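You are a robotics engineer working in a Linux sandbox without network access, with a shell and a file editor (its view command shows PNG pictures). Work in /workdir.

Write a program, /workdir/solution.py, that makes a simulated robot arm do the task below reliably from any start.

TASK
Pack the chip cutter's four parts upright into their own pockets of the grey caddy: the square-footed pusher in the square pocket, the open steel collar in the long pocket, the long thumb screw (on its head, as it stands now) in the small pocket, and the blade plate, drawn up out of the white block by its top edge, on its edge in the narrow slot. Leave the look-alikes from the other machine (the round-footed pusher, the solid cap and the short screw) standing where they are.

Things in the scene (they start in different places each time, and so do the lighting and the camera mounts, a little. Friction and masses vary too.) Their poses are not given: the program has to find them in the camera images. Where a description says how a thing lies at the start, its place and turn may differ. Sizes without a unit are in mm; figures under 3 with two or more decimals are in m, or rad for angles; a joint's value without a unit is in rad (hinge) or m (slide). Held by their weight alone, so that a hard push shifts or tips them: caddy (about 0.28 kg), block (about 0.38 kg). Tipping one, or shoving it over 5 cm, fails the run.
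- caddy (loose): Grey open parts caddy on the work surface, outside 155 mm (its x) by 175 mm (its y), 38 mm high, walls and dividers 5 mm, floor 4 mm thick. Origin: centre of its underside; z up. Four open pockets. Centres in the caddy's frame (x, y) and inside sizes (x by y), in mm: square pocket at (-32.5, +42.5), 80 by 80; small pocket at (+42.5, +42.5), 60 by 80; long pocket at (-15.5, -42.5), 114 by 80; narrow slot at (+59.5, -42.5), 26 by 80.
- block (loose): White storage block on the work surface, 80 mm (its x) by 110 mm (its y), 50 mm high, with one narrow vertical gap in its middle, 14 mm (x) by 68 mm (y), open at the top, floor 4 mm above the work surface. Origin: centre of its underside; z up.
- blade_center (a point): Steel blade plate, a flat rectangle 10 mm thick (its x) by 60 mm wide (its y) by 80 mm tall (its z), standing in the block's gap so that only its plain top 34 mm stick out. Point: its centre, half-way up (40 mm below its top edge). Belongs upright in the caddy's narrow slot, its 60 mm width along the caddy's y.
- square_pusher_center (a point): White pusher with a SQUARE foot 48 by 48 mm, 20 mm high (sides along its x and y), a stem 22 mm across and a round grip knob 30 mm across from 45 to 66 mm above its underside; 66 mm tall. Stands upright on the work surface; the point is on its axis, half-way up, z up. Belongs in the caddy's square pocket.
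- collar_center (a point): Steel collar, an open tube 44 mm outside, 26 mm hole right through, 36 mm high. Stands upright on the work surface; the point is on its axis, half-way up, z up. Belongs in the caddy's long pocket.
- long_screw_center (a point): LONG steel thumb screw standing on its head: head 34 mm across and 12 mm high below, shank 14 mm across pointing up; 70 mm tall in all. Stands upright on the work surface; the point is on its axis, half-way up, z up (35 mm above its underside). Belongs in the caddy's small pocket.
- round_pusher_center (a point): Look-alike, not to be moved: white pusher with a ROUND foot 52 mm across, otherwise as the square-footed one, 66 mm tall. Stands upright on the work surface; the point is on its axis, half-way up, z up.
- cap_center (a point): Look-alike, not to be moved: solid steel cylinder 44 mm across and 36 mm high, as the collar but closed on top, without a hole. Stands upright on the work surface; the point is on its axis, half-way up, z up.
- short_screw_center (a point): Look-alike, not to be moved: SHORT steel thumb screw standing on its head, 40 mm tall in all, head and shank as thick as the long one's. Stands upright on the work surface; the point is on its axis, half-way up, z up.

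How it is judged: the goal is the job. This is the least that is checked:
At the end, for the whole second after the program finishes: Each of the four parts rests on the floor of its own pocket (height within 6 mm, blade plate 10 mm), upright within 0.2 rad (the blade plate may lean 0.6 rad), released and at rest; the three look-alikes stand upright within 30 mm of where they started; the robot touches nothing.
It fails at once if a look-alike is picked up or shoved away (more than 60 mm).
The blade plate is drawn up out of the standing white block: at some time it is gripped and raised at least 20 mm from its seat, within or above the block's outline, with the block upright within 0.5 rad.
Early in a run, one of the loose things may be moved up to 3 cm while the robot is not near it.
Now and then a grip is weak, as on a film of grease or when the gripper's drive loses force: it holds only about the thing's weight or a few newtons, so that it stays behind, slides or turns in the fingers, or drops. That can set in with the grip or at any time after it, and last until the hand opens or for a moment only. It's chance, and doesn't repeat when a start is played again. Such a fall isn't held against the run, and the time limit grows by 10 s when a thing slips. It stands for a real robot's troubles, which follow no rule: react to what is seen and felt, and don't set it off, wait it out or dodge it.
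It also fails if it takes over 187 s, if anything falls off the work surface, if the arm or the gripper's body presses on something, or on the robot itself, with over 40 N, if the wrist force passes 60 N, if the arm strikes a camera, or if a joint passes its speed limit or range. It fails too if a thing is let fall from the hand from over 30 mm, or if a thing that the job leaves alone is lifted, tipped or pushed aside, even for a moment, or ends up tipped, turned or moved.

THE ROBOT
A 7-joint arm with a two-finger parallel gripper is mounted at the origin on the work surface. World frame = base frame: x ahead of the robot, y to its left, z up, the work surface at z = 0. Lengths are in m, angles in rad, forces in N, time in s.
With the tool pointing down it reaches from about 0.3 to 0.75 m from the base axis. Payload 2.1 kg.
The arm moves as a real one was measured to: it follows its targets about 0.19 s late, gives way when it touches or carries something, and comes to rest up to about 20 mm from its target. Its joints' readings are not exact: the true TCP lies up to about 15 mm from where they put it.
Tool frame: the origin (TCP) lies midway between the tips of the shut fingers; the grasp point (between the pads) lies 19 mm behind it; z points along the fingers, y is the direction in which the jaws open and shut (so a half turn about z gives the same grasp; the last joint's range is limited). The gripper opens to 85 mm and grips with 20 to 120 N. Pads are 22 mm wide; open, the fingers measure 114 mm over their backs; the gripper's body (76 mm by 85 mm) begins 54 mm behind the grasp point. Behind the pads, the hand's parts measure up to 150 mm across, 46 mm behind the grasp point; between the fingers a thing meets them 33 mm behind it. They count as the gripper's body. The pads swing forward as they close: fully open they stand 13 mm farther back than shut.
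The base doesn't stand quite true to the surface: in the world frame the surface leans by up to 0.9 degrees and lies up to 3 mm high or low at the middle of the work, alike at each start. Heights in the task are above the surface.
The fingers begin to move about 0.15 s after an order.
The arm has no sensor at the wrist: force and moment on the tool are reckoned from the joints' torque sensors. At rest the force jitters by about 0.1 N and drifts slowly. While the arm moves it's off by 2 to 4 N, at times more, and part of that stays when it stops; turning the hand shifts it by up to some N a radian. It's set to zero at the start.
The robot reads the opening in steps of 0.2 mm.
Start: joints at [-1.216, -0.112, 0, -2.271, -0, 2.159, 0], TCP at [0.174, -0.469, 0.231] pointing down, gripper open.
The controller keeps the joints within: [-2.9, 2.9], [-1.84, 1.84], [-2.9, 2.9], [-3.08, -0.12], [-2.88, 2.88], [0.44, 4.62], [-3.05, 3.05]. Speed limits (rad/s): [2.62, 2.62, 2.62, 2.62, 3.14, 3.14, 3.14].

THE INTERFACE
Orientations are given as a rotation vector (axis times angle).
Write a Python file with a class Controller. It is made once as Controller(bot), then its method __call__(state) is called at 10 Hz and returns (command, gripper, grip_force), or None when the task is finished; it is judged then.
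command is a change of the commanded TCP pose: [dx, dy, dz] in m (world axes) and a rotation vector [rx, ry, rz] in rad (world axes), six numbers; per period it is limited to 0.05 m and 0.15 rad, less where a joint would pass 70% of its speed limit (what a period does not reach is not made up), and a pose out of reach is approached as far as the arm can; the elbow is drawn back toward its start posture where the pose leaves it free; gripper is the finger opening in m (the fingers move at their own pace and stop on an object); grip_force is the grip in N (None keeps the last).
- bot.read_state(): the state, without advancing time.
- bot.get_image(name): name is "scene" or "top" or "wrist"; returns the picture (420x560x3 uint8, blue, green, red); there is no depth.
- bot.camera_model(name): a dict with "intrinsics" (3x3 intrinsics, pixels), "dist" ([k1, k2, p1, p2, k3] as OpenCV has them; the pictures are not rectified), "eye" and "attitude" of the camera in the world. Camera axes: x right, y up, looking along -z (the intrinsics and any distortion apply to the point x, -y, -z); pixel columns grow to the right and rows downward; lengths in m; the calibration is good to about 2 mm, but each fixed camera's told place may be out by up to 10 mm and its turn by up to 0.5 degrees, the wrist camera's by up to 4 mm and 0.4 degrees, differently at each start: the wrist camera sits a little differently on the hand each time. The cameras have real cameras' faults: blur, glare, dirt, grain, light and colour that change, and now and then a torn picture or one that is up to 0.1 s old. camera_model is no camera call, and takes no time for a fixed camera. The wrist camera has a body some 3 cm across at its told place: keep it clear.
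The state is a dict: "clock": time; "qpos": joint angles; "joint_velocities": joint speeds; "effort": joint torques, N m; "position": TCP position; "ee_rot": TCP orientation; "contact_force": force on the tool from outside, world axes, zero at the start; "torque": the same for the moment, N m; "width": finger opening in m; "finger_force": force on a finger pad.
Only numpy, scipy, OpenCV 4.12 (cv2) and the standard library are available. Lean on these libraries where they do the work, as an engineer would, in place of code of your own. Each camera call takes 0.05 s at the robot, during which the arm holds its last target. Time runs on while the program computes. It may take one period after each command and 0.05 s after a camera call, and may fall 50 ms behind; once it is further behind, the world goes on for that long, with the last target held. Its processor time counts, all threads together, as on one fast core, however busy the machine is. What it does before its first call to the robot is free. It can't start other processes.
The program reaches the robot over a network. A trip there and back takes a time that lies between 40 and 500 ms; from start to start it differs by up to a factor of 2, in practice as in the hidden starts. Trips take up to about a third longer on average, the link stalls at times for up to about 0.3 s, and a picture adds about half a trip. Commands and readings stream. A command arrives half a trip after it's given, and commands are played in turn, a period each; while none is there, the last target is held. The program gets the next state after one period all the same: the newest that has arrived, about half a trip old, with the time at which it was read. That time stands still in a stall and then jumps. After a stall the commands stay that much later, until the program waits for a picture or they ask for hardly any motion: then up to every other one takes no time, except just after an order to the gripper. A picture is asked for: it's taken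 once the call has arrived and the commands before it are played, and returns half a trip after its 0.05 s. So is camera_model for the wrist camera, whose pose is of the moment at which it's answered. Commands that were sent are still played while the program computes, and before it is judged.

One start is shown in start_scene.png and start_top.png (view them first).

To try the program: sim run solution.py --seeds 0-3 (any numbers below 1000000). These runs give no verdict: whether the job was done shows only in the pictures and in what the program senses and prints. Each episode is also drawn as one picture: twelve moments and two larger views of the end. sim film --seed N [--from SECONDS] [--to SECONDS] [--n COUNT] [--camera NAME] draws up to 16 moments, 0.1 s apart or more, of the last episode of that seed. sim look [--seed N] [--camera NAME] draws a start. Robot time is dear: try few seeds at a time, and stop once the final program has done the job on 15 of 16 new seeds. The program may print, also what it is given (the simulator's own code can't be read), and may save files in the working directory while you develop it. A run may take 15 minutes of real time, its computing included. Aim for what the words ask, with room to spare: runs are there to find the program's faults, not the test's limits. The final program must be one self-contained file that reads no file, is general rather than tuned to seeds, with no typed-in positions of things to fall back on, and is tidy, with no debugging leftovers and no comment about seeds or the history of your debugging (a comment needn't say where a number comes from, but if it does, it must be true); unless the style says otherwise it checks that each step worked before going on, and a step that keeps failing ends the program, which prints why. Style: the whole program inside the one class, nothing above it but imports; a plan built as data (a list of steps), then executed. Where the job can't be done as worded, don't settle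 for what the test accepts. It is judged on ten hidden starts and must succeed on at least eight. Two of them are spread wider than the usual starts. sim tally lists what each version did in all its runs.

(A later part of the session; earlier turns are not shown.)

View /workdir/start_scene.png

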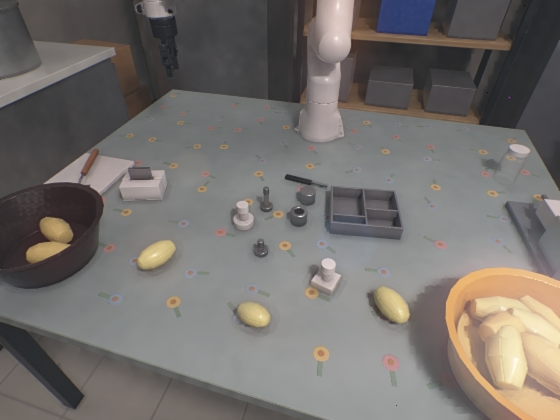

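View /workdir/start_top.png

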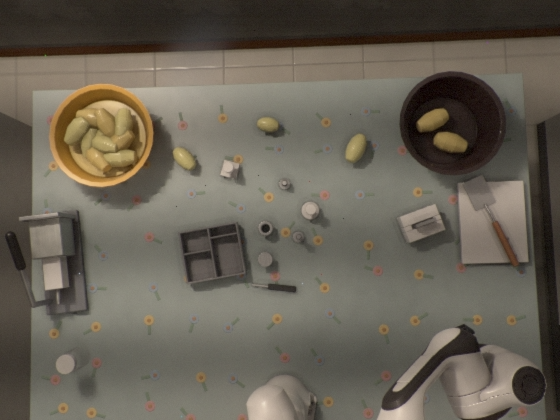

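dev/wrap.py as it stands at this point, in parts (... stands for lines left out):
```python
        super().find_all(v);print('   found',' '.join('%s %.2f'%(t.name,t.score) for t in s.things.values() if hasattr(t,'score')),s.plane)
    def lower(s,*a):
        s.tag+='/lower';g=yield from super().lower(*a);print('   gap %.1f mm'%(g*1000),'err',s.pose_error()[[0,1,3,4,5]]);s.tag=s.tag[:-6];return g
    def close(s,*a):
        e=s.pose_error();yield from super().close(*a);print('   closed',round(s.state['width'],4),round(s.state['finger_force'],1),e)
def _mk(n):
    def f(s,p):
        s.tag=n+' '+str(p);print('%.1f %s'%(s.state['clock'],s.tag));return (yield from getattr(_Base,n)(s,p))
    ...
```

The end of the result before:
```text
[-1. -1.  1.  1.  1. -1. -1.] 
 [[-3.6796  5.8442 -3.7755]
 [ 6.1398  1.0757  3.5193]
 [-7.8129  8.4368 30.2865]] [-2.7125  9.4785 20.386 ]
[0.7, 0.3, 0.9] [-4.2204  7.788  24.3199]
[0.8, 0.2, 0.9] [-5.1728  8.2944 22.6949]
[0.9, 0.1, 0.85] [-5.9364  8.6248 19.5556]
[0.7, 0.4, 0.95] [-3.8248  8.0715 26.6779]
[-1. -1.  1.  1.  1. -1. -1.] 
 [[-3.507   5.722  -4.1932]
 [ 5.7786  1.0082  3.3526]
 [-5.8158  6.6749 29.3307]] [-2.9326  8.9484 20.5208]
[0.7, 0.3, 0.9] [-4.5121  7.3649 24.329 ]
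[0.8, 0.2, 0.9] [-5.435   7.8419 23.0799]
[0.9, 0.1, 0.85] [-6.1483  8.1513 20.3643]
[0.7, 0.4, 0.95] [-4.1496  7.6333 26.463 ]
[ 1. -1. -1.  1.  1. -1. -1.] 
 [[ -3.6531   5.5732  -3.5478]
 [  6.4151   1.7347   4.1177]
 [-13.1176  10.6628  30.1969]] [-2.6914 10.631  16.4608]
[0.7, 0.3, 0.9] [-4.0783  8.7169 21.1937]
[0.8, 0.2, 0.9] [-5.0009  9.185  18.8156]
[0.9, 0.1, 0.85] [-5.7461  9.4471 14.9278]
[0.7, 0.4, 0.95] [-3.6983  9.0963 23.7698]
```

```bash
cd /workdir; python3 - <<'E'
s=open('solution.py').read()
s=s.replace("[0.25, 1.0, 0.2, 0.65, 0.35, 0.75, 0.35]","[0.25, 0.65, 0.2, 0.25, 0.35, 0.8, 0.35]")
s=s.replace('''            if (period > 2 and np''','''            if (period > 4 and np.abs(self.state["joint_velocities"]).max() < 0.12 and np''')
s=s.replace('''                print(f"{self.state['clock']:.1f} s: {step} {part or ''} failed: {reason}")
                return
''','''                print(f"{self.state['clock']:.1f} s: {step} {part or ''} failed: {reason}")
                self.held = None
                yield from self.move(np.r_[self.goal_pos[:2], 0.2])
                self.opening = self.OPEN
                yield from self.look()
                self.plan = [s for s in self.plan if s[1] != part]
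''')
s=s.replace('''        viewpoint = caddy.pos + rot @ [0.04, -0.02, 0]
''','''        viewpoint = self.pocket(name)
''')
s=s.replace('''        rival = self.fit(twin, [thing.rot], thing.pos, [view], 0.008, 0.004)
''','''        rival = self.fit(twin, [thing.rot], thing.pos, [view], 0.008, 0.004)
        print("rival", rival.score)
''')
open('solution.py','w').write(s)
E
dev/go.sh 6; python3 dev/rv.py r6; python3 dev/pl.py r6 72 102
```

View /workdir/pics/a.png

View /workdir/pics/b.png

```text
seed 6: ran (103.46 s, 2.62 s of it while the program computed)
  peaks (forces smoothed over 0.04 s; joint_speed as a share of its limit): {'wrist_N': 6.75, 'joint_speed': 0.34}
  printed:
    0.0 survey None
       found caddy 0.53 block 0.55 square pusher 0.37 round pusher 0.45 collar 0.55 cap 0.57 long screw 0.43 short screw 0.48 [ 0.0087  0.0081 -0.0083]
    13.3 pick long screw
       measure long screw [ 0.5468  0.0816 -0.0052] d [-5.1429  1.8633  4.3925] yaw 0.00 sc 0.51
    rival 0.38804764
       closed 0.0124 58.4 [-0.0026 -0.0014 -0.0013  0.0002  0.0063  0.0081]
    24.4 place long screw
       measure caddy [0.5932 0.3183 0.0052] d [-7.3434 -0.381   4.2281] yaw -0.13 sc 0.56
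    held [-0.002   0.      0.0385] [-0.0025 -0.0009  0.0386] 0.44463095
       gap -7.7 mm err [-0.0001  0.0009  0.0031  0.0045 -0.002 ]
    32.6 check long screw
    33.6 pick square pusher
       measure square pusher [ 0.5813 -0.0161 -0.0029] d [-6.8748  1.6609  5.6278] yaw 0.03 sc 0.55
    rival 0.35168958
       closed 0.0285 59.0 [ 0.0004 -0.0014 -0.0009  0.0039 -0.0008  0.0017]
    42.4 place square pusher
       measure caddy [0.5941 0.3191 0.0063] d [0.8997 0.8007 1.0763] yaw -0.13 sc 0.45
    held [-0.0007  0.      0.0387] [-0.0011 -0.0004  0.0364] 0.49259606
       gap -3.7 mm err [ 0.0027  0.0023  0.0032 -0.0004 -0.0005]
    54.0 check square pusher
    54.9 pick collar
       measure collar [ 0.5022 -0.08   -0.0088] d [-2.6228  3.1337  4.9708] yaw 0.00 sc 0.51
    rival 0.5122126
       closed 0.042 60.7 [ 0.0008 -0.0013 -0.0026 -0.0065 -0.0011  0.0033]
    63.1 place collar
       measure caddy [0.5942 0.3184 0.0073] d [ 0.0425 -0.6668  1.0073] yaw -0.13 sc 0.47
    held [0.0003 0.     0.016 ] [-0.001  -0.0013  0.0098] 0.45268393
       gap -9.5 mm err [0.0012 0.0005 0.0013 0.0009 0.001 ]
    75.2 check collar
    76.3 pick blade
       measure block [ 0.4211 -0.3528 -0.0043] d [-5.3572  2.8945  1.7783] yaw -0.42 sc 0.60
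       closed 0.009 59.9 [ 0.0004 -0.0014 -0.003  -0.0053  0.0024  0.0037]
    87.7 place blade
       measure caddy [0.5949 0.3178 0.0055] d [ 0.7033 -0.6291 -1.858 ] yaw -0.14 sc 0.47
    held [-0.0007  0.      0.0556] [-0.0027 -0.      0.0531] 0.34762222
       gap -2.5 mm err [ 0.0031  0.0022  0.0042 -0.0018 -0.0003]
    100.7 check blade
    All four parts are packed.
seed 6 drawn, picture: /workdir/pics/film_10_6.png
1 run
```

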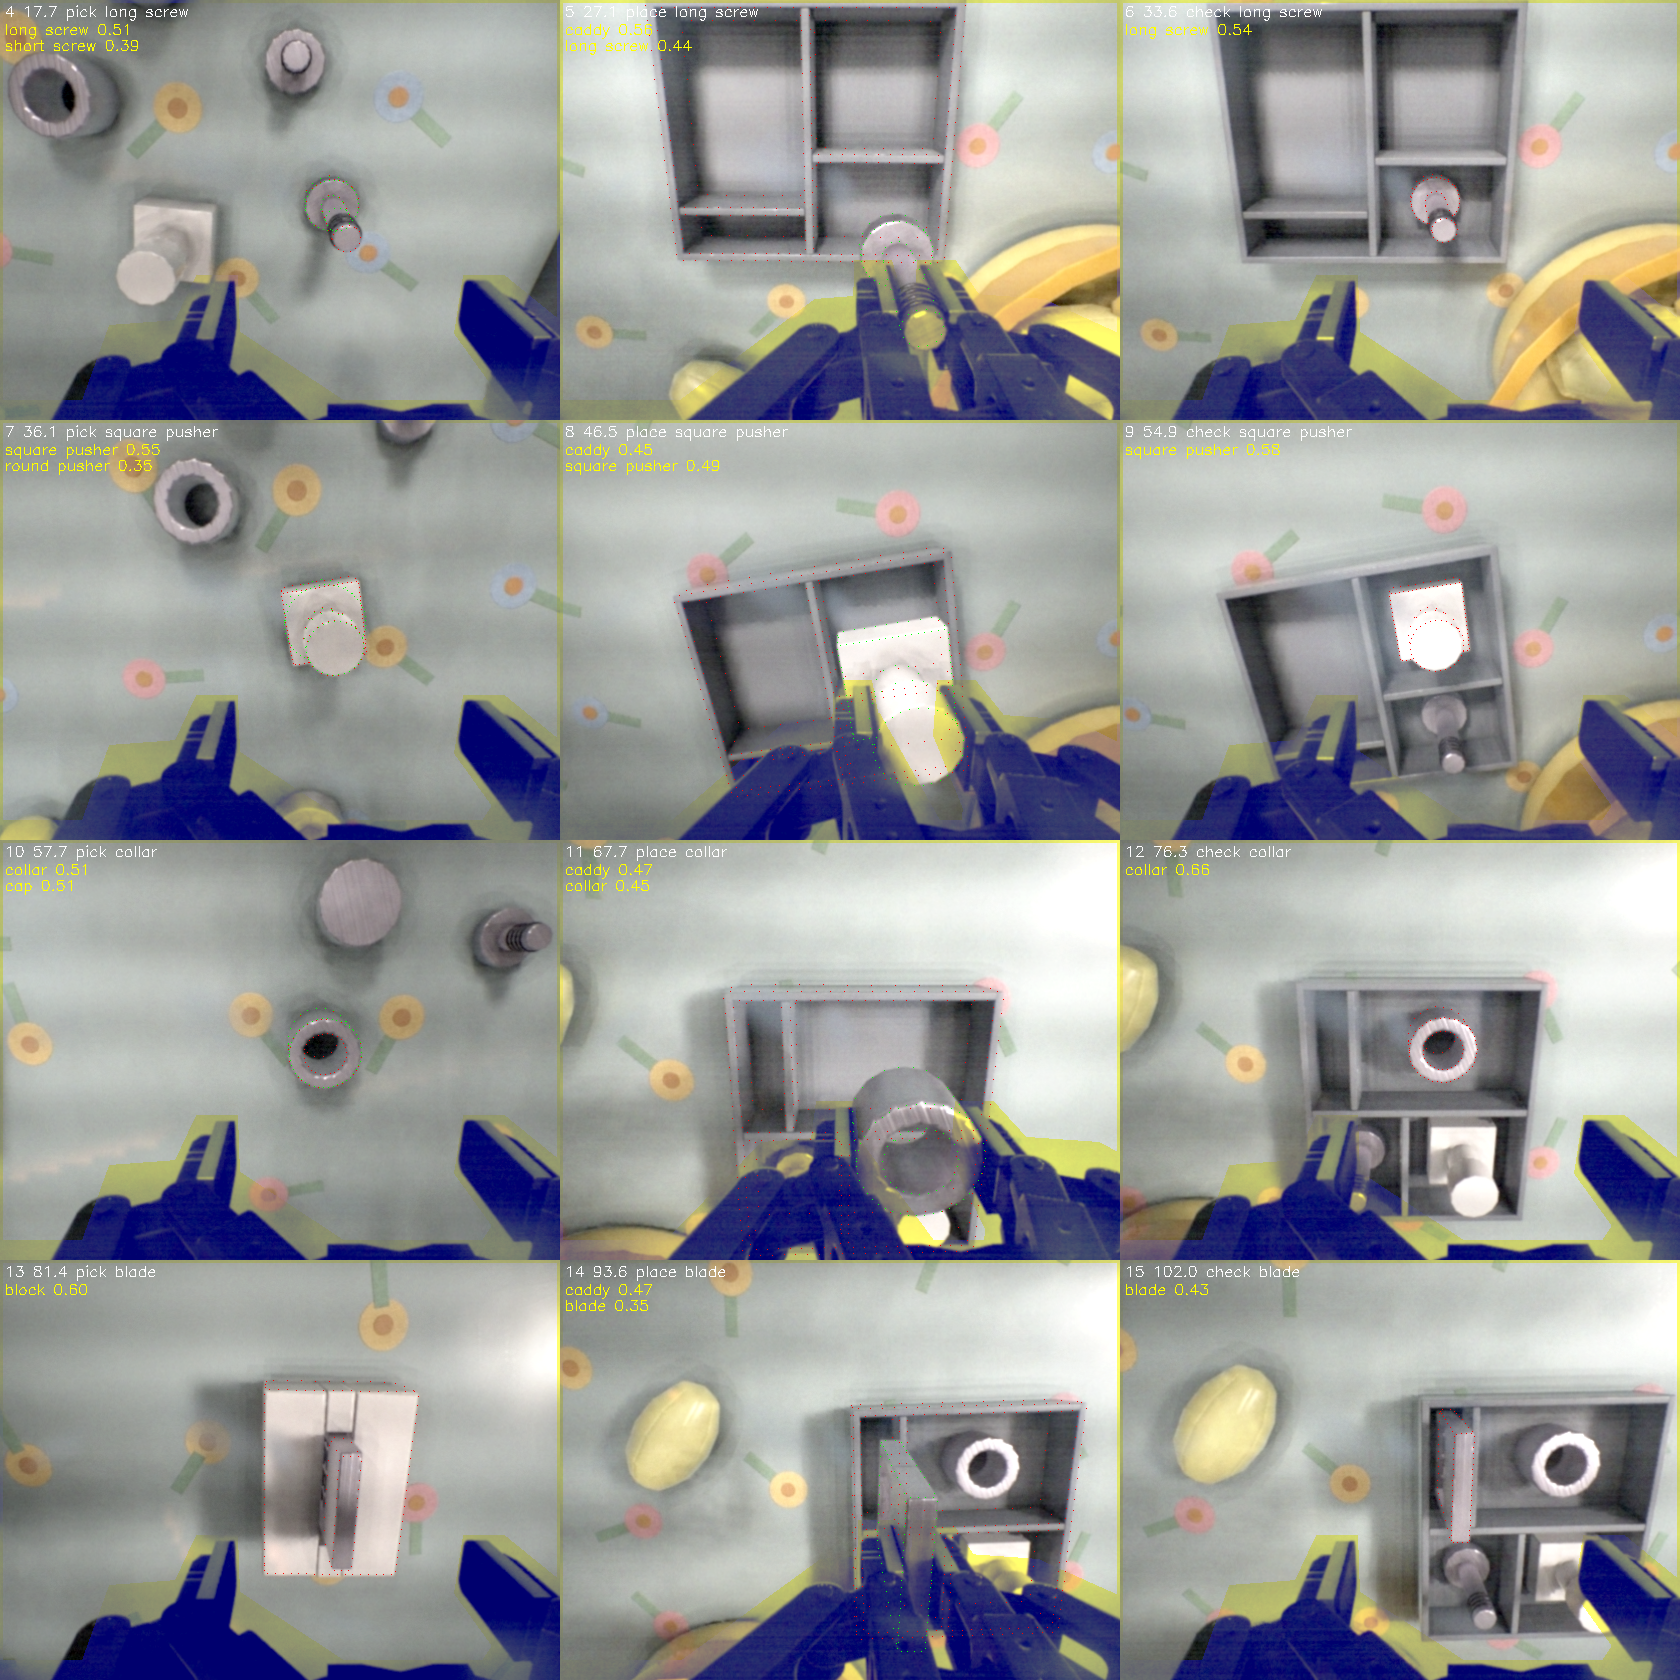

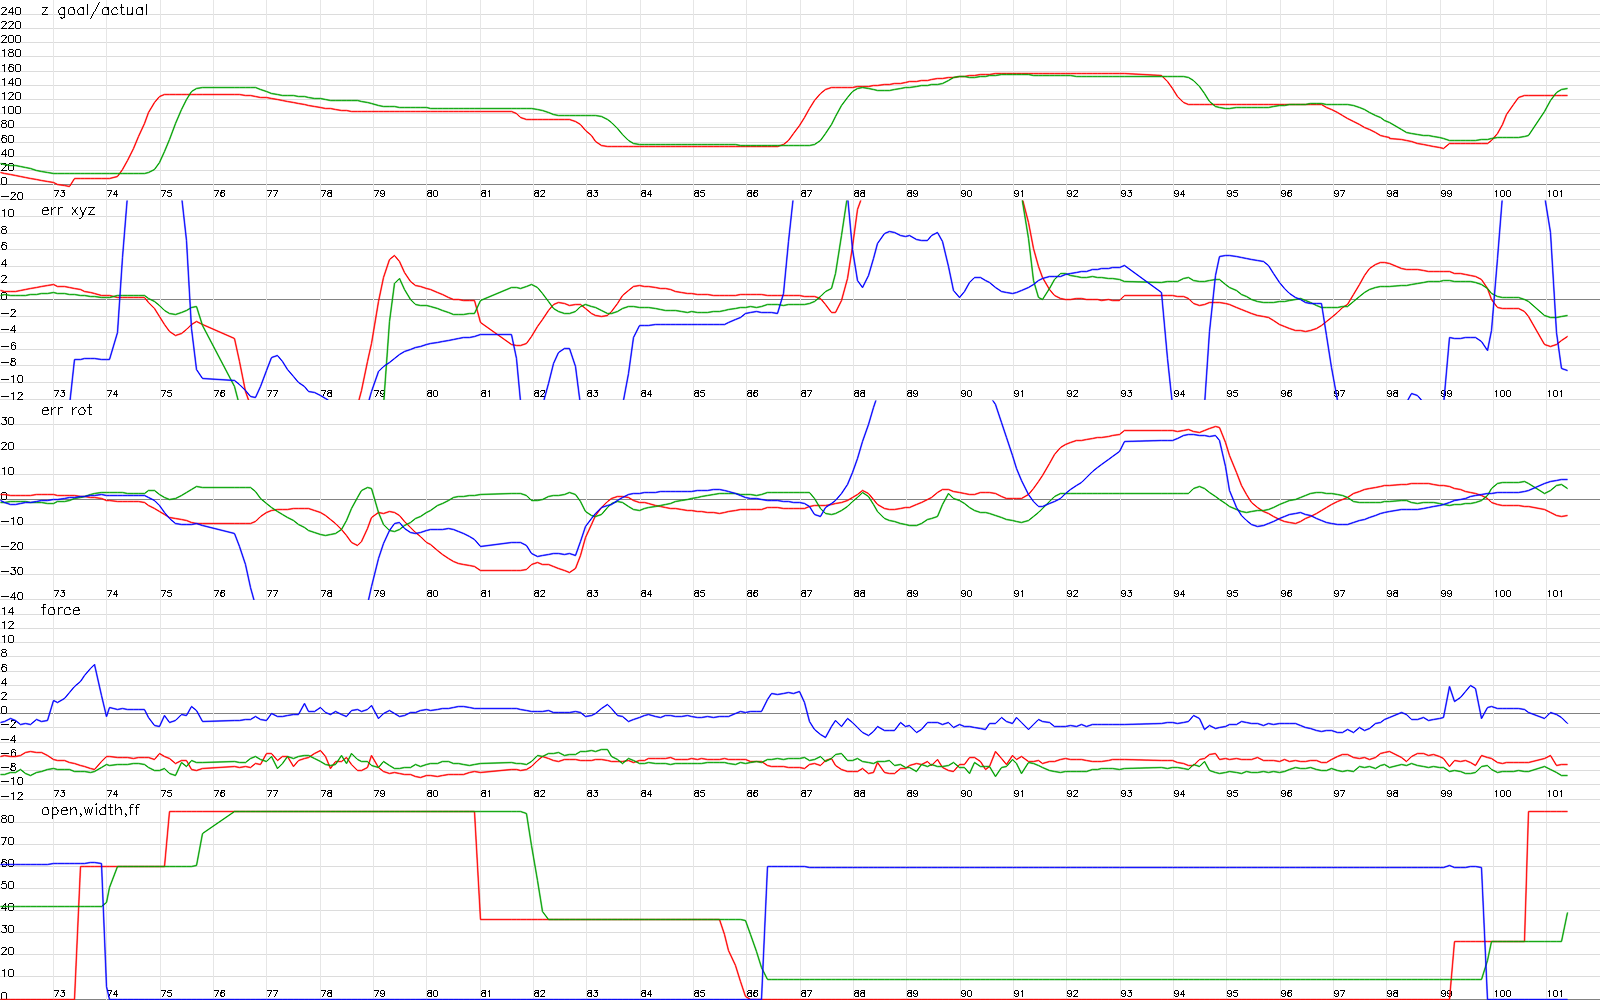

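```bash
cd /workdir; python3 - <<'E'
s=open('solution.py').read()
def rep(a,b,new):
    global s
    i=s.index(a);j=s.index(b,i) if b else len(s);s=s[:i]+new+s[j:]
rep("    # grip: height","    # Edges of the open",'''    # pocket: index into the caddy's shape; grip: height of the TCP above the part's underside;
    # width: its size between the pads; lying: tilt of its axis when it lies on the table;
    # lead: the least ratio of its own shape's match to its twin's (the cap's edges are all the collar's too).
    PARTS = {
        "long screw": Record(pocket=2, grip=0.037, width=0.014, lying=1.74, twin="short screw", lead=1.0),
        "square pusher": Record(pocket=1, grip=0.037, width=0.030, lying=1.72, twin="round pusher", lead=1.0),
        "collar": Record(pocket=3, grip=0.013, width=0.044, lying=1.57, twin="cap", lead=0.83),
        "blade": Record(pocket=4, grip=0.055, width=0.010, lying=1.57, twin=None),
    }
''')
rep("    def __init__","    def __call__",'''    def __init__(self, bot):
        self.bot = bot
        self.things = {}
        self.plan = [("survey", None)]
        for part in self.PARTS:
            self.plan += [("pick", part), ("place", part), ("check", part)]
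        self.plan.append(("inspect", None))
        self.commands = self.execute()

''')
rep("    def execute(","    def require(",'''    def execute(self):
        self.start_up()
        failures = {}
        while self.plan:
            step, part = self.plan.pop(0)
            try:
                yield from getattr(self, step)(part)
            except self.StepFailed as reason:
                label = f"{step} {part}" if part else step
                failures[label] = failures.get(label, 0) + 1
                print(f"{self.state['clock']:.1f} s: '{label}' failed: {reason}")
                if failures[label] >= self.TRIES:
                    print(f"Giving up: '{label}' keeps failing.")
                    return
                self.replan(step, part)
        print("All four parts are packed.")

    def replan(self, step, part):
        if part is None:
            self.plan.insert(0, (step, None))
            return
        steps = ["place", "check"] if self.held else ["find", "pick", "place", "check"]
        self.plan = [(s, part) for s in steps] + [s for s in self.plan if s[1] != part]

''')
rep("    def survey(","    # ---------------------------------------------------------------- geometry",'''    def survey(self, _):
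        shots = yield from self.sweep(self.SURVEY, self.down(0))
        self.calibrate(shots)
        self.find_all([self.make_view(shot) for shot in shots])

    def pick(self, name):
        part = self.PARTS[name]
        yield from self.approach(name)
        thing = self.things[name]
        rot = self.grasp_turn(thing)
        grasp = thing.pos + part.grip * self.UP
        self.opening = part.width + self.SPARE
        yield from self.move(np.r_[grasp[:2], self.goal_pos[2]], rot)
        yield from self.move(thing.pos + (self.height(name) + 0.01) * self.UP, speed=0.12)
        yield from self.settle(0.003)
        self.trim_height()
        yield from self.move(grasp, speed=0.06)
        yield from self.settle(0.002)
        yield from self.grasp(thing, part.width)
        start = self.hand_pose()[0]
        for _ in (yield from self.lift(thing.pos[2])):
            pass

    def approach(self, name):
        """Hovers over a part until it is seen right below the hand and told from its twin."""
        for _ in range(5):
            thing = self.things[name]
            height = thing.pos[2] + self.HOVER + (0.015 if name == "blade" else 0)
            yield from self.move(np.r_[thing.pos[:2], height], self.grasp_turn(thing))
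            view = yield from self.look()
            self.measure_part(name, view)
            if np.linalg.norm((self.things[name].pos - thing.pos)[:2]) < 0.018:
                return
        raise self.StepFailed("it cannot be told where it stands")

    def place(self, name):
        caddy = self.things["caddy"]
        rot = self.place_turn(name)
        over = self.pocket(name) - rot @ self.held.pos + (self.CARRY - 0.004) * self.UP
        yield from self.move(np.r_[self.goal_pos[:2], max(self.goal_pos[2], over[2] - 0.015)])
        yield from self.move(over, rot, bulge=self.detour(over))
        view = yield from self.look()
        self.measure_held(view)
        self.measure("caddy", view)
        rot = self.place_turn(name)
        seat = self.pocket(name) - rot @ self.held.pos
        if np.linalg.norm((seat - over)[:2]) > 0.015:
            yield from self.move(np.r_[seat[:2], over[2]], rot)
        yield from self.move(seat + 0.049 * self.UP, rot, speed=0.08)
        yield from self.settle(0.002 if name == "blade" else 0.004)
        self.trim_height()
        gap = yield from self.lower(seat[2])
        self.require(gap < 0.016, "it met something above the pocket's floor")
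        yield from self.let_go(self.pocket(name))

    def check(self, name):
        view = yield from self.look()
        self.require(self.seen_packed(name, [view]), "it is not seen standing in its pocket")

    def inspect(self, _):
        """A last look at the whole caddy; a part that is not in order goes back on the plan."""
        rot = self.down(self.yaw(self.goal_rot))
        yield from self.move(self.things["caddy"].pos + rot @ [0.03, -0.02, -0.19])
        view = yield from self.look()
        self.measure("caddy", view)
        for name in self.PARTS:
            if not self.seen_packed(name, [view]):
                self.plan = [(step, name) for step in ("find", "pick", "place", "check")] + self.plan
                print(f"The {name} is no longer seen standing in its pocket.")

    def find(self, name):
        """Looks for a lost part, near where it was last known and then everywhere."""
        spot = self.things.pop(name).pos if name in self.things else self.lost_at
        if self.state["finger_force"] > 1:
            yield from self.open(self.state["width"] + 0.016)
        yield from self.move(np.r_[self.goal_pos[:2], max(self.goal_pos[2], self.table(spot) + 0.14)], speed=0.1)
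        rot = self.down(np.arctan2(spot[1], spot[0]))
        shots = yield from self.sweep([np.r_[spot[:2], self.table(spot)] + rot @ [0.02, y, -0.23] for y in (0.04, -0.09)], rot)
        thing = self.locate(name, shots, [spot])
        if thing.score < self.SURE:
            shots = yield from self.sweep(self.SURVEY, self.down(0))
            spots = [np.array([x, y, 0]) for x in (0.43, 0.65) for y in (-0.33, -0.11, 0.11, 0.33)]
            thing = self.best([thing, self.locate(name, shots, spots)])
        self.lost_at = spot
        self.require(thing.score > self.MATCH, "it is nowhere to be seen")
        self.things[name] = thing
        if self.packed(thing):
            self.plan = [s for s in self.plan if s[1] != name]
        elif self.tilt(thing) > 0.15:
            self.plan.insert(0, ("stand_up", name))

    def stand_up(self, name):
        self.plan = [s for s in self.plan if s[1] != name]
        yield from self.wait(1)

''')
s=s.replace('''        start = self.hand_pose()[0]
        for _ in (yield from self.lift(thing.pos[2])):
            pass
''','''        yield from self.lift(thing.pos)
''')
s=s.replace("        caddy = self.things[\"caddy\"]\n        rot = self.place_turn(name)\n","        rot = self.place_turn(name)\n")
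s=s.replace("    GRIP_FORCE = 60\n","    SPARE = 0.026       # how much wider than a part the fingers come down around it\n    GRIP_FORCE = 60\n")
s=s.replace("    TRIES = 4","    SURE = 0.34         # the same, with room to spare\n    TRIES = 4")
s=s.replace("part.width + 0.026","part.width + self.SPARE")
s=s.replace('''    def height(self, name):''','''    @staticmethod
    def tilt(thing):
        return np.arccos(np.clip(thing.rot[2, 2], -1, 1))

    def centre(self, thing):
        return thing.pos + thing.rot[:, 2] * self.height(thing.name) / 2

    def height(self, name):''')
rep("    def obstacles(","    @staticmethod\n    def clearance",'''    def packed(self, thing):
        caddy = self.things["caddy"]
        prism = self.SHAPES["caddy"][self.PARTS[thing.name].pocket]
        x, y, z = abs((thing.pos - self.pocket(thing.name)) @ caddy.rot) * 1000
        return x < prism[3] and y < prism[4] and z < 14 and self.tilt(thing) < (0.5 if thing.name == "blade" else 0.15)

    def surface(self, thing):
        """Points along a thing's rims."""
        rings = [self.ring(p, z, 5)[:, :3] for p in self.SHAPES[thing.name] for z in p[5:7]]
        return np.vstack(rings) / 1000 @ thing.rot.T + thing.pos

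    def obstacles(self, ignored):
        return np.vstack([self.clutter] + [self.surface(t) for t in self.things.values() if t.name not in ignored])

    def detour(self, target):
        """A sideways bulge of the way to the target that keeps a carried part from passing over other things."""
        start, way = self.goal_pos, (target - self.goal_pos) * [1, 1, 0]
        side = np.cross(self.UP, way) / max(np.linalg.norm(way), 0.2)
        others = np.array([t.pos for t in self.things.values() if t.name in self.SMALL])
        share = np.linspace(0.1, 0.9, 25)[:, None]

        def merit(bulge):
            path = start + share * way + 4 * share * (1 - share) * bulge
            room = np.linalg.norm((path[:, None] - others)[..., :2], axis=2).min(1)
            reach = np.hypot(path[:, 0], path[:, 1])
            return (np.minimum(room, 0.07).mean() - 0.04 * np.linalg.norm(bulge)
                    - np.maximum(reach - 0.72, 0).max() - np.maximum(0.38 - reach, 0).max())
        return max((side * b for b in np.linspace(-0.14, 0.14, 15)), key=merit)

''')
rep("    def place_turn(","    # ---------------------------------------------------------------- motion",'''    def place_turn(self, name):
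        """The hand's attitude that holds the part upright and square with its pocket."""
        base = self.yaw(self.things["caddy"].rot)
        level = self.spin(self.between_axes(self.held.rot[:, 2], -self.UP))
        if name == "square pusher":
            yaws = base + self.yaw(level @ self.held.rot) + np.arange(4) * np.pi / 2
        elif name == "long screw":
            yaws = base + np.array([0, np.pi])
        else:
            yaws = base + np.array([-0.5, 0.5]) * np.pi
        seat = self.pocket(name) + self.held.pos[2] * self.UP
        return self.best_turn(yaws, seat, self.held.width + 0.016, [name]) @ level

    @staticmethod
    def between_axes(axis, target):
        normal = np.cross(axis, target)
        return normal * np.arctan2(np.linalg.norm(normal), axis @ target) / (np.linalg.norm(normal) + 1e-12)

''')
s=s.replace("steer=(1, 1, 1, 1, 1, 1)","steer=(1, 1, 0, 1, 1, 1)")
s=s.replace('''        self.calm += 1
        if abs(motion[2]) > 1e-5:
            self.calm[2] = 0
        if np.abs(np.delete(motion, 2)).max() > 1e-4:
            self.calm[:] = 0
''','''        self.calm = 0 if np.abs(np.delete(motion, 2)).max() > 1e-4 else self.calm + 1
''').replace("np.zeros(6), np.zeros(6), np.zeros(7)","np.zeros(6), 0, np.zeros(7)")
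s=s.replace('''        if self.held:
            self.require(self.state["width"] > self.PARTS[self.held.name].width - 0.006, "it slipped out of the fingers")
''','''        if self.held and self.state["width"] < self.held.width - 0.006:
            self.held, self.lost_at = None, self.hand_pose()[0]
            raise self.StepFailed("it slipped out of the fingers")
''')
s=s.replace("def move(self, pos, rot=None, speed=0.25):","def move(self, pos, rot=None, speed=0.25, bulge=0.0, until=lambda: False):")
s=s.replace("distance = np.linalg.norm(pos - start_pos)\n","distance = np.linalg.norm(pos - start_pos) + 2 * np.linalg.norm(bulge)\n")
rep("            yield from self.tick(np.r_[start_pos","    # ---------------------------------------------------------------- pictures",'''            way_pos = start_pos + share * (pos - start_pos) + 4 * share * (1 - share) * bulge
            yield from self.tick(np.r_[way_pos - self.goal_pos, self.between(way_rot, self.goal_rot)])
            if until():
                return

    def wait(self, periods):
        for _ in range(periods):
            yield from self.tick(steer=0)

    def hand_speed(self):
        twist = self.jacobian() @ self.state["joint_velocities"]
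        return np.linalg.norm(twist[:3]) + 0.15 * np.linalg.norm(twist[3:])

    def rest(self):
        yield from self.wait(5)
        for _ in range(15):
            if self.hand_speed() < 0.012 and np.linalg.norm(self.pose_error()[:3]) < 0.025:
                return
            yield from self.wait(1)

    def settle(self, tolerance):
        """Waits until the hand stands on the vertical through the goal."""
        for period in range(30):
            error = self.pose_error()
            if (period > 4 and self.hand_speed() < 0.015 and abs(error[2]) < 0.015
                    and np.linalg.norm(error[:2]) < tolerance and np.linalg.norm(error[3:]) < 12 * tolerance):
                return
            yield from self.tick()
        self.require(np.linalg.norm(error[:2]) < 0.007, "the hand does not reach its place")

    def trim_height(self):
        """Done only as a descent goes on, because correcting upward would reverse the joints' friction."""
        self.trim[2] += np.clip(self.pose_error()[2], -0.012, 0.012)

    def lower(self, level):
        """Goes down to about the level until the hand is held up; returns the height above the level."""
        forces = []
        while self.goal_pos[2] > level - 0.024:
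            yield from self.tick([0, 0, -0.004 if self.goal_pos[2] > level + 0.004 else -0.002, 0, 0, 0])
            forces.append(self.state["contact_force"][2])
            if forces[-1] - np.median(forces[:14]) > 3.5:
                break
        gap = self.state["position"][2] - level
        yield from self.tick([0, 0, -0.6 * self.pose_error()[2], 0, 0, 0])
        return gap

    def grasp(self, thing, width):
        while self.opening > width - 0.004:
            self.opening -= 0.007
            yield from self.wait(1)
        self.opening = 0.0
        for period in range(14):
            yield from self.wait(1)
            if period > 2 and self.state["finger_force"] > 0.8 * self.GRIP_FORCE:
                break
        self.require(abs(self.state["width"] - width) < 0.005, "the fingers did not close on it")
        pos, rot = self.hand_pose()
        self.held = Record(name=thing.name, width=width, pos=(thing.pos - pos) @ rot * [1, 0, 1],
                           rot=self.goal_rot.T @ thing.rot)
        del self.things[thing.name]

    def lift(self, source):
        """Raises the held part to carrying height, but puts it back if the grip gives way."""
        def weak():
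            return self.state["finger_force"] < 0.4 * self.GRIP_FORCE
        start = self.goal_pos
        if not weak():
            rise = self.table(start) + self.CARRY - source[2]
            yield from self.move(start + rise * self.UP, speed=0.08, until=weak)
        if weak():
            yield from self.lower(start[2])
            yield from self.let_go(source)
            raise self.StepFailed("the grip was weak")

    def open(self, opening):
        self.opening = min(opening, self.OPEN)
        for _ in range(20):
            yield from self.wait(1)
            if self.state["width"] > self.opening - 0.003:
                break

    def let_go(self, place):
        """Releases the part that now stands at the place, and withdraws upward."""
        held, self.held = self.held, None
        self.things[held.name] = Record(name=held.name, rot=self.upright(self.goal_rot @ held.rot), pos=place)
        yield from self.open(held.width + 0.017)
        yield from self.move(np.r_[self.goal_pos[:2], place[2] + self.HOVER + 0.01], speed=0.11)

''')
s=s.replace('''    def look(self):
        yield from self.rest()
        return self.make_view(self.shoot())
''','''    def look(self):
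        if not self.held:
            self.opening = self.OPEN
        yield from self.rest()
        return self.make_view(self.shoot())

    def sweep(self, places, rot):
        self.opening = self.OPEN
        shots = []
        for pos in places:
            yield from self.move(np.array(pos), rot, speed=0.3)
            yield from self.rest()
            shots.append(self.shoot())
        return shots
''')
s=s.replace(" image=image,\n","\n").replace("        self.fits = fits\n","")
# occlusion by containers
s=s.replace('''        edges = edges[~self.inside(shape, edges[:, :3] + along * rays).any(0)]
''','''        sight = edges[:, :3] + along * rays
        hidden = self.inside(shape, sight).any(0)
        caddy = self.things.get("caddy")
        if caddy and name in self.PARTS and self.covers(caddy, pos, 0.02):
            sight = (sight[1:14] @ rot.T + 1000 * (pos - caddy.pos)) @ caddy.rot
            hidden |= (self.inside(self.SHAPES["caddy"], sight) & (sight[..., 2] > 15)).any(0) & (np.mean(hidden) < 1)
        edges = edges[~hidden] if (~hidden).sum() > 10 else edges
''').replace(" & (np.mean(hidden) < 1)","")
rep("    def measure(",None,'''    def measure(self, name, view):
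        """Measures a thing again from close by, allowing for its having been nudged."""
        old = self.things[name]
        rise = 0.004 if name in self.PARTS else 0.008
        turns = np.linspace(-0.32, 0.32, 9) if name in self.SYMMETRY else [0]
        rough = self.search(name, [self.turn(a) @ old.rot for a in turns], old.pos, [view], 0.042, 0.003)
        new = self.best(self.fit(name, [self.upright(t.rot)], t.pos, [view], 0.008, rise) for t in (old, rough))
        self.require(new.score > self.MATCH, f"the {name} is not seen where it was")
        self.things[name] = new
        return new

    def measure_part(self, name, view):
        thing = self.things[name]
        if name == "blade" and self.covers(self.things["block"], thing.pos, 0):
            block = self.measure("block", view)
            top = self.fit("blade top", [block.rot], block.pos, [view], 0.004, 0.001)
            self.require(top.score > self.MATCH, "it is not in the block")
            shift = np.clip((top.pos - block.pos) @ block.rot, -0.004, 0.004) * [0.5, 1, 0]
            self.things[name] = Record(name=name, rot=block.rot, pos=block.pos + block.rot @ shift + 0.004 * self.UP)
            return
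        on_table = not self.covers(self.things["caddy"], thing.pos, 0)
        if on_table:
            thing.pos = np.r_[thing.pos[:2], self.table(thing.pos)]
        thing = self.measure(name, view)
        twin = self.PARTS[name].twin
        if twin:
            rival = self.fit(twin, self.all_turns(twin, 0.2), thing.pos, [view], 0.008, 0.004)
            if thing.score < self.PARTS[name].lead * rival.score:
                other = self.things[twin]
                self.things[twin], self.things[name] = rival, Record(name=name, rot=other.rot, pos=other.pos)
                return
        self.require(thing.score > self.SURE, "it is not seen standing where it was")
        if on_table:
            self.plane[2] += 0.6 * (thing.pos[2] - self.table(thing.pos))
        self.refresh([view], name)

    def refresh(self, views, ignored):
        """Follows the other things in view, where they are clearly seen."""
        for name, old in self.things.items():
            if name == ignored or name == "blade" or not self.seeing(views, old.pos):
                continue
            new = self.fit(name, [old.rot], old.pos, views, 0.01, 0.004)
            if new.score < self.SURE:
                new = self.fit(name, [old.rot], old.pos, views, 0.034, 0.004)
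            others = [t for t in self.things.values() if t is not old and t.name in self.SMALL]
            if new.score > self.SURE + 0.06 and all(np.linalg.norm(t.pos - new.pos) > 0.03 for t in others):
                self.things[name] = new

    def measure_held(self, view):
        """Sees whether the part has slid or turned between the pads."""
        held, hand = self.held, view.shot
        local = Record(**{**vars(view), "rot": self.mount_rot, "eye": self.mount_pos})
        expected = self.refine(held, [local], [0.004, 0, 0.005, 0, 0, 0])
        pivot = np.array([0, 0, -0.012])
        slid = []
        for angle in np.linspace(-0.6, 0.6, 13):
            turn = self.spin([0, angle, 0])
            places = pivot + turn @ (held.pos - pivot) + np.mgrid[-9:10:2, 0:1, -6:29:2].reshape(3, -1).T / 1000
            scores = self.agreement([self.template(held.name, turn @ held.rot, places.mean(0), local)], turn @ held.rot, places, "soft")
            slid.append(Record(name=held.name, rot=turn @ held.rot, pos=places[scores.argmax()], score=scores.max()))
        slid = self.refine(self.best(slid), [local], [0.004, 0, 0.005, 0, 0.1, 0])
        seen = slid if slid.score > expected.score + 0.1 else expected
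        if seen.score > self.MATCH:
            held.pos, held.rot = seen.pos, seen.rot

    def seen_packed(self, name, views):
        caddy, last = self.things["caddy"], self.things[name]
        leans = np.linspace(-0.42, 0.42, 7) if name == "blade" else [0]
        rots = [caddy.rot @ self.spin([0, a, 0]) for a in leans] if name == "blade" else self.all_turns(name, 0.12)
        thing = self.fit(name, rots, np.r_[last.pos[:2], self.pocket(name)[2]], views, 0.02, 0.003)
        if thing.score > self.MATCH and self.packed(thing):
            self.things[name] = thing
            return True
        return False

    def without_known(self, shot):
        """A view in which the edges of the things that are accounted for are blanked."""
        view = self.make_view(shot)
        keep = np.ones((420, 560), np.float32)
        for thing in self.things.values():
            if thing.name == "caddy":
                points, tangents = self.outline("caddy", thing.rot, thing.pos, view)
                ends = np.stack([points - 0.008 * tangents, points + 0.008 * tangents], 1) @ thing.rot.T + thing.pos
                cv2.polylines(keep, np.int32(self.project(view.rot, view.eye, ends)), False, 0, 3)
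            elif thing.name != "block":
                pixels = self.project(view.rot, view.eye, self.surface(thing))
                cv2.fillConvexPoly(keep, cv2.convexHull(np.int32(pixels)), 0)
        return self.make_view(Record(**{**vars(shot), "field": shot.field * cv2.erode(keep, np.ones((3, 3)))}))

    def resting_poses(self, name, spot):
        """Turns and heights in which a dropped part may have come to rest about the spot."""
        natural = [0, self.PARTS[name].lying]
        kinds = [(tilt, 0) for tilt in natural]
        if self.covers(self.things["caddy"], spot, 0.07):
            kinds += [(tilt, 0.008) for tilt in (0.3, 0.6, 0.9, 1.25)] + [(tilt, 0.033) for tilt in (1.25, 1.6, 1.95)]
        for tilt, level in kinds:
            rolls = [0, np.pi / 2] if name == "blade" and tilt else [0]
            rots = [self.turn(a) @ self.spin([0, tilt, 0]) @ self.turn(roll)
                    for a in np.arange(30) * np.pi / 15 for roll in rolls] if tilt else self.all_turns(name, 0.2)
            for rot in rots:
                thing = Record(name=name, rot=rot, pos=np.zeros(3))
                lowest = self.surface(thing)[:, 2].min()
                thing.pos = np.r_[(spot - self.centre(thing))[:2], self.table(spot) + level - lowest]
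                thing.natural = level == 0
                yield thing

    def locate(self, name, shots, spots):
        """The part's most likely pose near any of the spots."""
        self.refresh([self.make_view(shot) for shot in shots], name)
        views = [self.without_known(shot) for shot in shots]
        fits = []
        for spot in spots:
            near = self.seeing(views, spot)[:3] or views
            for guess in self.resting_poses(name, spot):
                fit = self.search(name, [guess.rot], guess.pos, near, 0.12 if guess.natural else 0.08, 0.004)
                fit.natural = guess.natural
                fits.append(fit)
        results = []
        for natural in (True, False):
            for fit in sorted((f for f in fits if f.natural == natural), key=lambda f: -f.score)[:8]:
                near = self.seeing(views, fit.pos) or views
                lean = 0.25 if not natural else 0.08 if self.tilt(fit) > 0 else 0
                result = self.refine(fit, near, [0.02, 0.02, 0.004 if natural else 0.012, lean, lean, 0.3])
                result.score -= 0 if natural else 0.04
                results.append(result)
        block = self.things["block"]
        if name == "blade" and self.seeing(views, block.pos):
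            top = self.fit("blade top", [block.rot], block.pos, views, 0.006, 0.002)
            results.append(Record(name=name, rot=block.rot, pos=block.pos + 0.004 * self.UP, score=top.score))
        return self.best(results)
''')
s=s.replace("0 < row < 390] or views[:1]","0 < row < 390]").replace("        views = self.seeing(views, pos)\n","        views = self.seeing(views, pos) or views[:1]\n").replace("self.seeing(views, p), 0.012","self.seeing(views, p) or views[:1], 0.012")
s=s.replace('''        "blade": [("box", 0, 0, 5, 30, 0, 80, True)],
''','''        "blade": [("box", 0, 0, 5, 30, 0, 80, True)],
        "blade top": [("box", 0, 0, 5, 30, 50, 84, True)],
''')
s=s.replace("        held, hand = self.held, view.shot\n","        held = self.held\n")
open('solution.py','w').write(s)
w=open('dev/wrap.py').read()
w=w.replace("def close(s,*a):\n        e=s.pose_error();yield from super().close(*a)","def grasp(s,*a):\n        e=s.pose_error();yield from super().grasp(*a)")
w=w.replace("'recheck'","'inspect'")
w=w.replace("def _mk(n):",'''    def measure_held(s,v):
        p=s.held.pos;n=len(s.F);super().measure_held(v);print('   held',p*1000,s.held.pos*1000,'tilt %.2f'%(np.pi-s.tilt(s.held)),['%.2f'%f[0]['score'] for f in s.F[n:]]);del s.F[n:]
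    def measure_part(s,name,v):
        n=len(s.F);super().measure_part(name,v);print('   fits',' '.join('%s %.2f'%(f[0]['name'],f[0]['score']) for f in s.F[n+2:n+3]))
    def seen_packed(s,name,v):
        r=super().seen_packed(name,v);f=s.F[-1][0];print('   packed',name,r,'%.2f'%f['score'],(f['pos']-s.pocket(name))@s.things['caddy'].rot*1000,'tilt %.2f'%s.tilt(Record(**f)));return r
    def locate(s,name,*a):
        s.E.append(('locate',name,{k:vars(v).copy() for k,v in s.things.items()},s.plane.copy(),[x.idx for x in a[0]],a[1]))
        t=super().locate(name,*a);print('   located',t.pos,'axis',t.rot[:,2],'%.2f'%t.score);return t
def _mk(n):''')
open('dev/wrap.py','w').write(w)
E
dev/go.sh 18 9 11
```

```text
seed 18: ran (82.06 s, 3.37 s of it while the program computed)
  peaks (forces smoothed over 0.04 s; joint_speed as a share of its limit): {'wrist_N': 7.73, 'joint_speed': 0.42}
  printed:
    0.0 survey None
       found caddy 0.48 block 0.51 square pusher 0.49 round pusher 0.58 collar 0.35 cap 0.41 long screw 0.34 short screw 0.31 [ 0.0059  0.0251 -0.0099]
    9.6 pick long screw
       measure long screw [ 0.4389 -0.0184 -0.0037] d [-2.7872  0.5773  7.3024] yaw 0.00 sc 0.49
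       fits short screw 0.43
       closed 0.0124 58.3 [ 0.0017 -0.0008 -0.0001 -0.0016 -0.0024 -0.002 ]
    20.4 place long screw
       held [-0.9202  0.     38.1611] [-0.4879  0.     34.5868] tilt 0.00 ['0.28', '0.28']
       measure caddy [ 0.632  -0.1938 -0.0122] d [-7.1107  2.3189  0.8289] yaw -0.42 sc 0.41
       gap 9.3 mm err [-0.0001  0.0008 -0.0017  0.0059 -0.0085]
    27.7 check long screw
       packed long screw True 0.62 [4.4196 0.0047 2.023 ] tilt 0.00
    28.6 pick square pusher
       measure square pusher [ 0.5396  0.0266 -0.0016] d [-4.3727  0.6814  3.2248] yaw 0.11 sc 0.58
       fits round pusher 0.34
       closed 0.0283 59.2 [ 0.0017  0.0004  0.0002  0.0044 -0.0029  0.0081]
    35.7 place square pusher
       held [ 1.0267 -0.     37.1373] [-0.6305  0.     34.3668] tilt 0.00 ['0.49', '0.49']
       measure caddy [ 0.6309 -0.1942 -0.012 ] d [-1.0959 -0.4115  0.2437] yaw -0.43 sc 0.39
       gap 11.9 mm err [-0.0005 -0.0008 -0.005   0.0024 -0.0062]
    42.4 check square pusher
       packed square pusher True 0.59 [3.7331 1.9036 7.2461] tilt 0.00
    43.3 pick collar
       measure collar [ 0.63   -0.0299 -0.0038] d [-5.9209  1.5708  0.0356] yaw 0.00 sc 0.45
       fits cap 0.37
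       closed 0.0417 62.4 [ 0.0017  0.0002 -0.0024  0.0035 -0.0022  0.0001]
    51.1 place collar
       held [-0.0748 -0.     16.7566] [-1.4294  0.     12.361 ] tilt 0.00 ['0.35', '0.34']
       measure caddy [ 0.6308 -0.194  -0.0067] d [-0.1465  0.2636  5.2116] yaw -0.43 sc 0.44
       gap 5.9 mm err [-0.      0.0005 -0.0005 -0.0001 -0.0025]
    58.7 check collar
       packed collar True 0.70 [1.3105 1.0815 0.0282] tilt 0.00
    59.6 pick blade
       measure block [0.5498 0.3364 0.0042] d [-5.302  -0.5385  3.0748] yaw 0.15 sc 0.64
       fits blade top 0.57
       closed 0.009 60.0 [ 0.0007  0.0005 -0.0002  0.0045  0.0018  0.007 ]
    67.9 place blade
       held [ 1.1336  0.     55.1085] [ 0.7024  0.     52.3217] tilt 0.00 ['0.28', '0.31']
       measure caddy [ 0.6281 -0.1941 -0.0018] d [-2.6212 -0.1611  4.9148] yaw -0.42 sc 0.50
       gap 2.3 mm err [ 0.0009 -0.0008 -0.0035  0.0015  0.0072]
    77.3 check blade
       packed blade True 0.50 [-0.922   2.4048 -2.2015] tilt 0.01
    78.3 inspect None
       measure caddy [ 0.63   -0.194   0.0016] d [1.8643 0.1615 3.3953] yaw -0.42 sc 0.59
       packed long screw True 0.55 [ 4.857  -0.8264  0.1173] tilt 0.00
       packed square pusher True 0.67 [ 4.373   0.7148 -0.1717] tilt 0.00
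       packed collar True 0.68 [ 3.1043  0.5864 -5.9608] tilt 0.00
       packed blade True 0.69 [10.8494  0.866  -2.419 ] tilt 0.15
    All four parts are packed.
seed 18 drawn, picture: /workdir/pics/film_11_18.png
1 run
seed 9: ran (93.04 s, 3.11 s of it while the program computed)
  peaks (forces smoothed over 0.04 s; joint_speed as a share of its limit): {'wrist_N': 9.11, 'joint_speed': 0.32}
  printed:
    0.0 survey None
       found caddy 0.41 block 0.65 square pusher 0.59 round pusher 0.49 collar 0.58 cap 0.50 long screw 0.46 short screw 0.38 [-0.      0.0205 -0.0097]
    10.7 pick long screw
       measure long screw [ 0.443  -0.1513 -0.0063] d [0.3566 1.4643 6.4797] yaw 0.00 sc 0.55
       fits short screw 0.43
       closed 0.0124 58.4 [ 0.0013  0.      0.0001  0.0003 -0.002  -0.0025]
    21.0 place long screw
       held [ 1.1361  0.     36.9509] [-1.7121  0.     29.4982] tilt 0.00 ['0.39', '0.34']
       measure caddy [ 0.5292 -0.3077 -0.0082] d [-13.4276  25.4651   6.2532] yaw 0.28 sc 0.45
       gap 14.1 mm err [-0.0009 -0.0009 -0.0011  0.0045 -0.0048]
    28.9 check long screw
       packed long screw True 0.64 [ 4.6069 -0.0631 -0.0807] tilt 0.00
    30.1 pick square pusher
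       measure square pusher [0.5236 0.1163 0.0002] d [-4.0752 -0.3539  3.5934] yaw 0.19 sc 0.66
       fits round pusher 0.47
       closed 0.0285 59.2 [ 0.0019  0.0004 -0.      0.005  -0.0003  0.0047]
    38.0 place square pusher
       held [ 1.6322 -0.     37.2148] [ 0.4045  0.     34.9882] tilt 0.00 ['0.43', '0.46']
       measure caddy [ 0.5271 -0.3112 -0.0002] d [-2.0298 -3.5059  7.993 ] yaw 0.27 sc 0.47
       gap -0.1 mm err [-0.0015  0.0009 -0.0009  0.002   0.0089]
    47.2 check square pusher
       packed square pusher True 0.67 [ 2.2928 -1.7761 -0.0175] tilt 0.00
    48.5 pick collar
       measure collar [ 0.4718 -0.0358 -0.0043] d [1.9138 1.4253 0.1095] yaw 0.00 sc 0.56
       fits cap 0.54
       closed 0.042 62.0 [ 0.0019  0.0005 -0.0015  0.0035 -0.0019 -0.0025]
    56.8 place collar
       held [-1.2066 -0.     16.1436] [-1.5302  0.     13.0301] tilt 0.04 ['0.42', '0.53']
       measure caddy [ 0.5272 -0.3101 -0.0007] d [ 0.0172  1.0638 -0.5194] yaw 0.27 sc 0.59
       gap -2.9 mm err [ 0.0005 -0.0015 -0.0005  0.0011  0.0048]
    66.7 check collar
       packed collar True 0.67 [ 2.2599 -0.8325 -7.2168] tilt 0.00
    68.0 pick blade
       measure block [0.4537 0.341  0.0023] d [-2.1744  0.1641  2.6715] yaw 0.30 sc 0.67
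       fits blade top 0.57
       closed 0.0093 54.2 [ 0.0006  0.0008 -0.0008  0.0041  0.0025  0.0041]
    77.4 place blade
       held [-0.9245 -0.     55.5521] [-1.7841  0.     50.3382] tilt 0.00 ['0.38', '0.38']
       measure caddy [ 0.5278 -0.3107 -0.0017] d [ 0.6094 -0.5167 -0.9475] yaw 0.28 sc 0.60
       gap 1.8 mm err [ 0.0008 -0.0009 -0.0038  0.0033  0.0126]
    87.8 check blade
       packed blade True 0.59 [ 0.4693  1.3619 -1.5266] tilt 0.01
    89.1 inspect None
       measure caddy [ 0.5284 -0.311  -0.0009] d [ 0.6804 -0.3601  0.7467] yaw 0.27 sc 0.61
       packed long screw True 0.64 [ 4.8418  1.8727 -2.6478] tilt 0.00
       packed square pusher True 0.68 [ 1.6707 -2.3102 -4.3502] tilt 0.00
       packed collar True 0.71 [ 1.8715  0.0829 -6.0212] tilt 0.00
       packed blade True 0.51 [ 1.5053  1.2971 -0.6708] tilt 0.01
    All four parts are packed.
seed 9 drawn, picture: /workdir/pics/film_12_9.png
1 run
seed 11: ran (92.55 s, 3.01 s of it while the program computed)
  peaks (forces smoothed over 0.04 s; joint_speed as a share of its limit): {'wrist_N': 10.38, 'joint_speed': 0.43}
  printed:
    0.0 survey None
       found caddy 0.55 block 0.53 square pusher 0.40 round pusher 0.55 collar 0.54 cap 0.62 long screw 0.46 short screw 0.44 [-0.0006  0.0195 -0.0101]
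    10.2 pick long screw
       measure long screw [ 0.5712  0.1478 -0.0038] d [-6.9589 -0.3427  3.3308] yaw 0.00 sc 0.47
       fits short screw 0.35
       closed 0.0124 58.4 [ 0.0014  0.0011  0.0004  0.0054  0.0015 -0.0067]
    19.4 place long screw
       held [ 1.4897 -0.     36.7475] [-0.7504  0.     27.9963] tilt 0.00 ['0.28', '0.29']
       measure caddy [0.5679 0.315  0.0048] d [-5.8739 -1.5426  2.9822] yaw -0.48 sc 0.57
       gap 1.7 mm err [-0.0005  0.0015  0.0007  0.0037  0.0036]
    27.3 check long screw
       packed long screw True 0.59 [ 4.0057  0.5789 -3.3672] tilt 0.00
    28.4 pick square pusher
       measure square pusher [ 0.4979 -0.0766 -0.0044] d [-4.339  -0.5514  5.1361] yaw 0.15 sc 0.66
       fits round pusher 0.44
       closed 0.0285 59.1 [ 0.002   0.0003  0.0008 -0.0016 -0.0021  0.002 ]
    37.9 place square pusher
       held [ 1.1775  0.     36.6717] [-0.6949  0.     31.8591] tilt 0.00 ['0.42', '0.42']
       measure caddy [0.5667 0.3156 0.0056] d [-1.2881  0.5521  0.7393] yaw -0.48 sc 0.56
       gap 0.0 mm err [-0.001   0.001  -0.0016  0.0017 -0.0124]
    47.2 check square pusher
       packed square pusher True 0.61 [ 1.8084  1.3823 -0.2103] tilt 0.00
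    48.4 pick collar
       measure collar [ 0.6132 -0.0135 -0.0056] d [-6.2907 -0.6524 -0.3075] yaw 0.00 sc 0.59
       fits cap 0.62
       closed 0.042 62.9 [ 0.0019 -0.0003 -0.0028 -0.0055 -0.0019 -0.0009]
    57.0 place collar
       held [-1.1588  0.     17.816 ] [-4.353   0.     11.6905] tilt 0.00 ['0.44', '0.44']
       measure caddy [0.5663 0.3144 0.0066] d [-0.3314 -1.148   1.039 ] yaw -0.48 sc 0.57
       gap -1.4 mm err [-0.0016  0.0002 -0.0028  0.0016 -0.0094]
    66.3 check collar
       packed collar True 0.73 [ 2.0758  3.8757 -4.0478] tilt 0.00
    67.6 pick blade
       measure block [ 0.4339 -0.3857 -0.004 ] d [-5.4347  1.4474  8.5801] yaw 2.24 sc 0.67
       fits blade top 0.62
       closed 0.009 59.2 [ 0.0016 -0.0011  0.0006 -0.0053  0.0001 -0.0134]
    76.4 place blade
       held [-0.1646  0.     54.2684] [-2.1624  0.     50.9632] tilt 0.00 ['0.32', '0.33']
       measure caddy [0.5675 0.3147 0.0045] d [ 1.1717  0.2328 -2.1345] yaw -0.48 sc 0.55
       gap 2.7 mm err [-0.0002 -0.0001  0.0017  0.0041 -0.0063]
    87.8 check blade
       packed blade True 0.71 [ 0.9245  3.2875 -0.66  ] tilt 0.03
    88.9 inspect None
       measure caddy [0.5676 0.3153 0.0053] d [0.1075 0.6796 0.85  ] yaw -0.48 sc 0.57
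       packed long screw True 0.61 [ 3.5009  1.1481 -2.716 ] tilt 0.00
       packed square pusher True 0.65 [ 1.782   1.348  -0.0257] tilt 0.00
       packed collar True 0.79 [ 1.9456  1.8016 -4.0412] tilt 0.00
       packed blade True 0.79 [ 1.3779  2.9482 -1.5394] tilt 0.02
    All four parts are packed.
seed 11 drawn, picture: /workdir/pics/film_13_11.png
1 run
```

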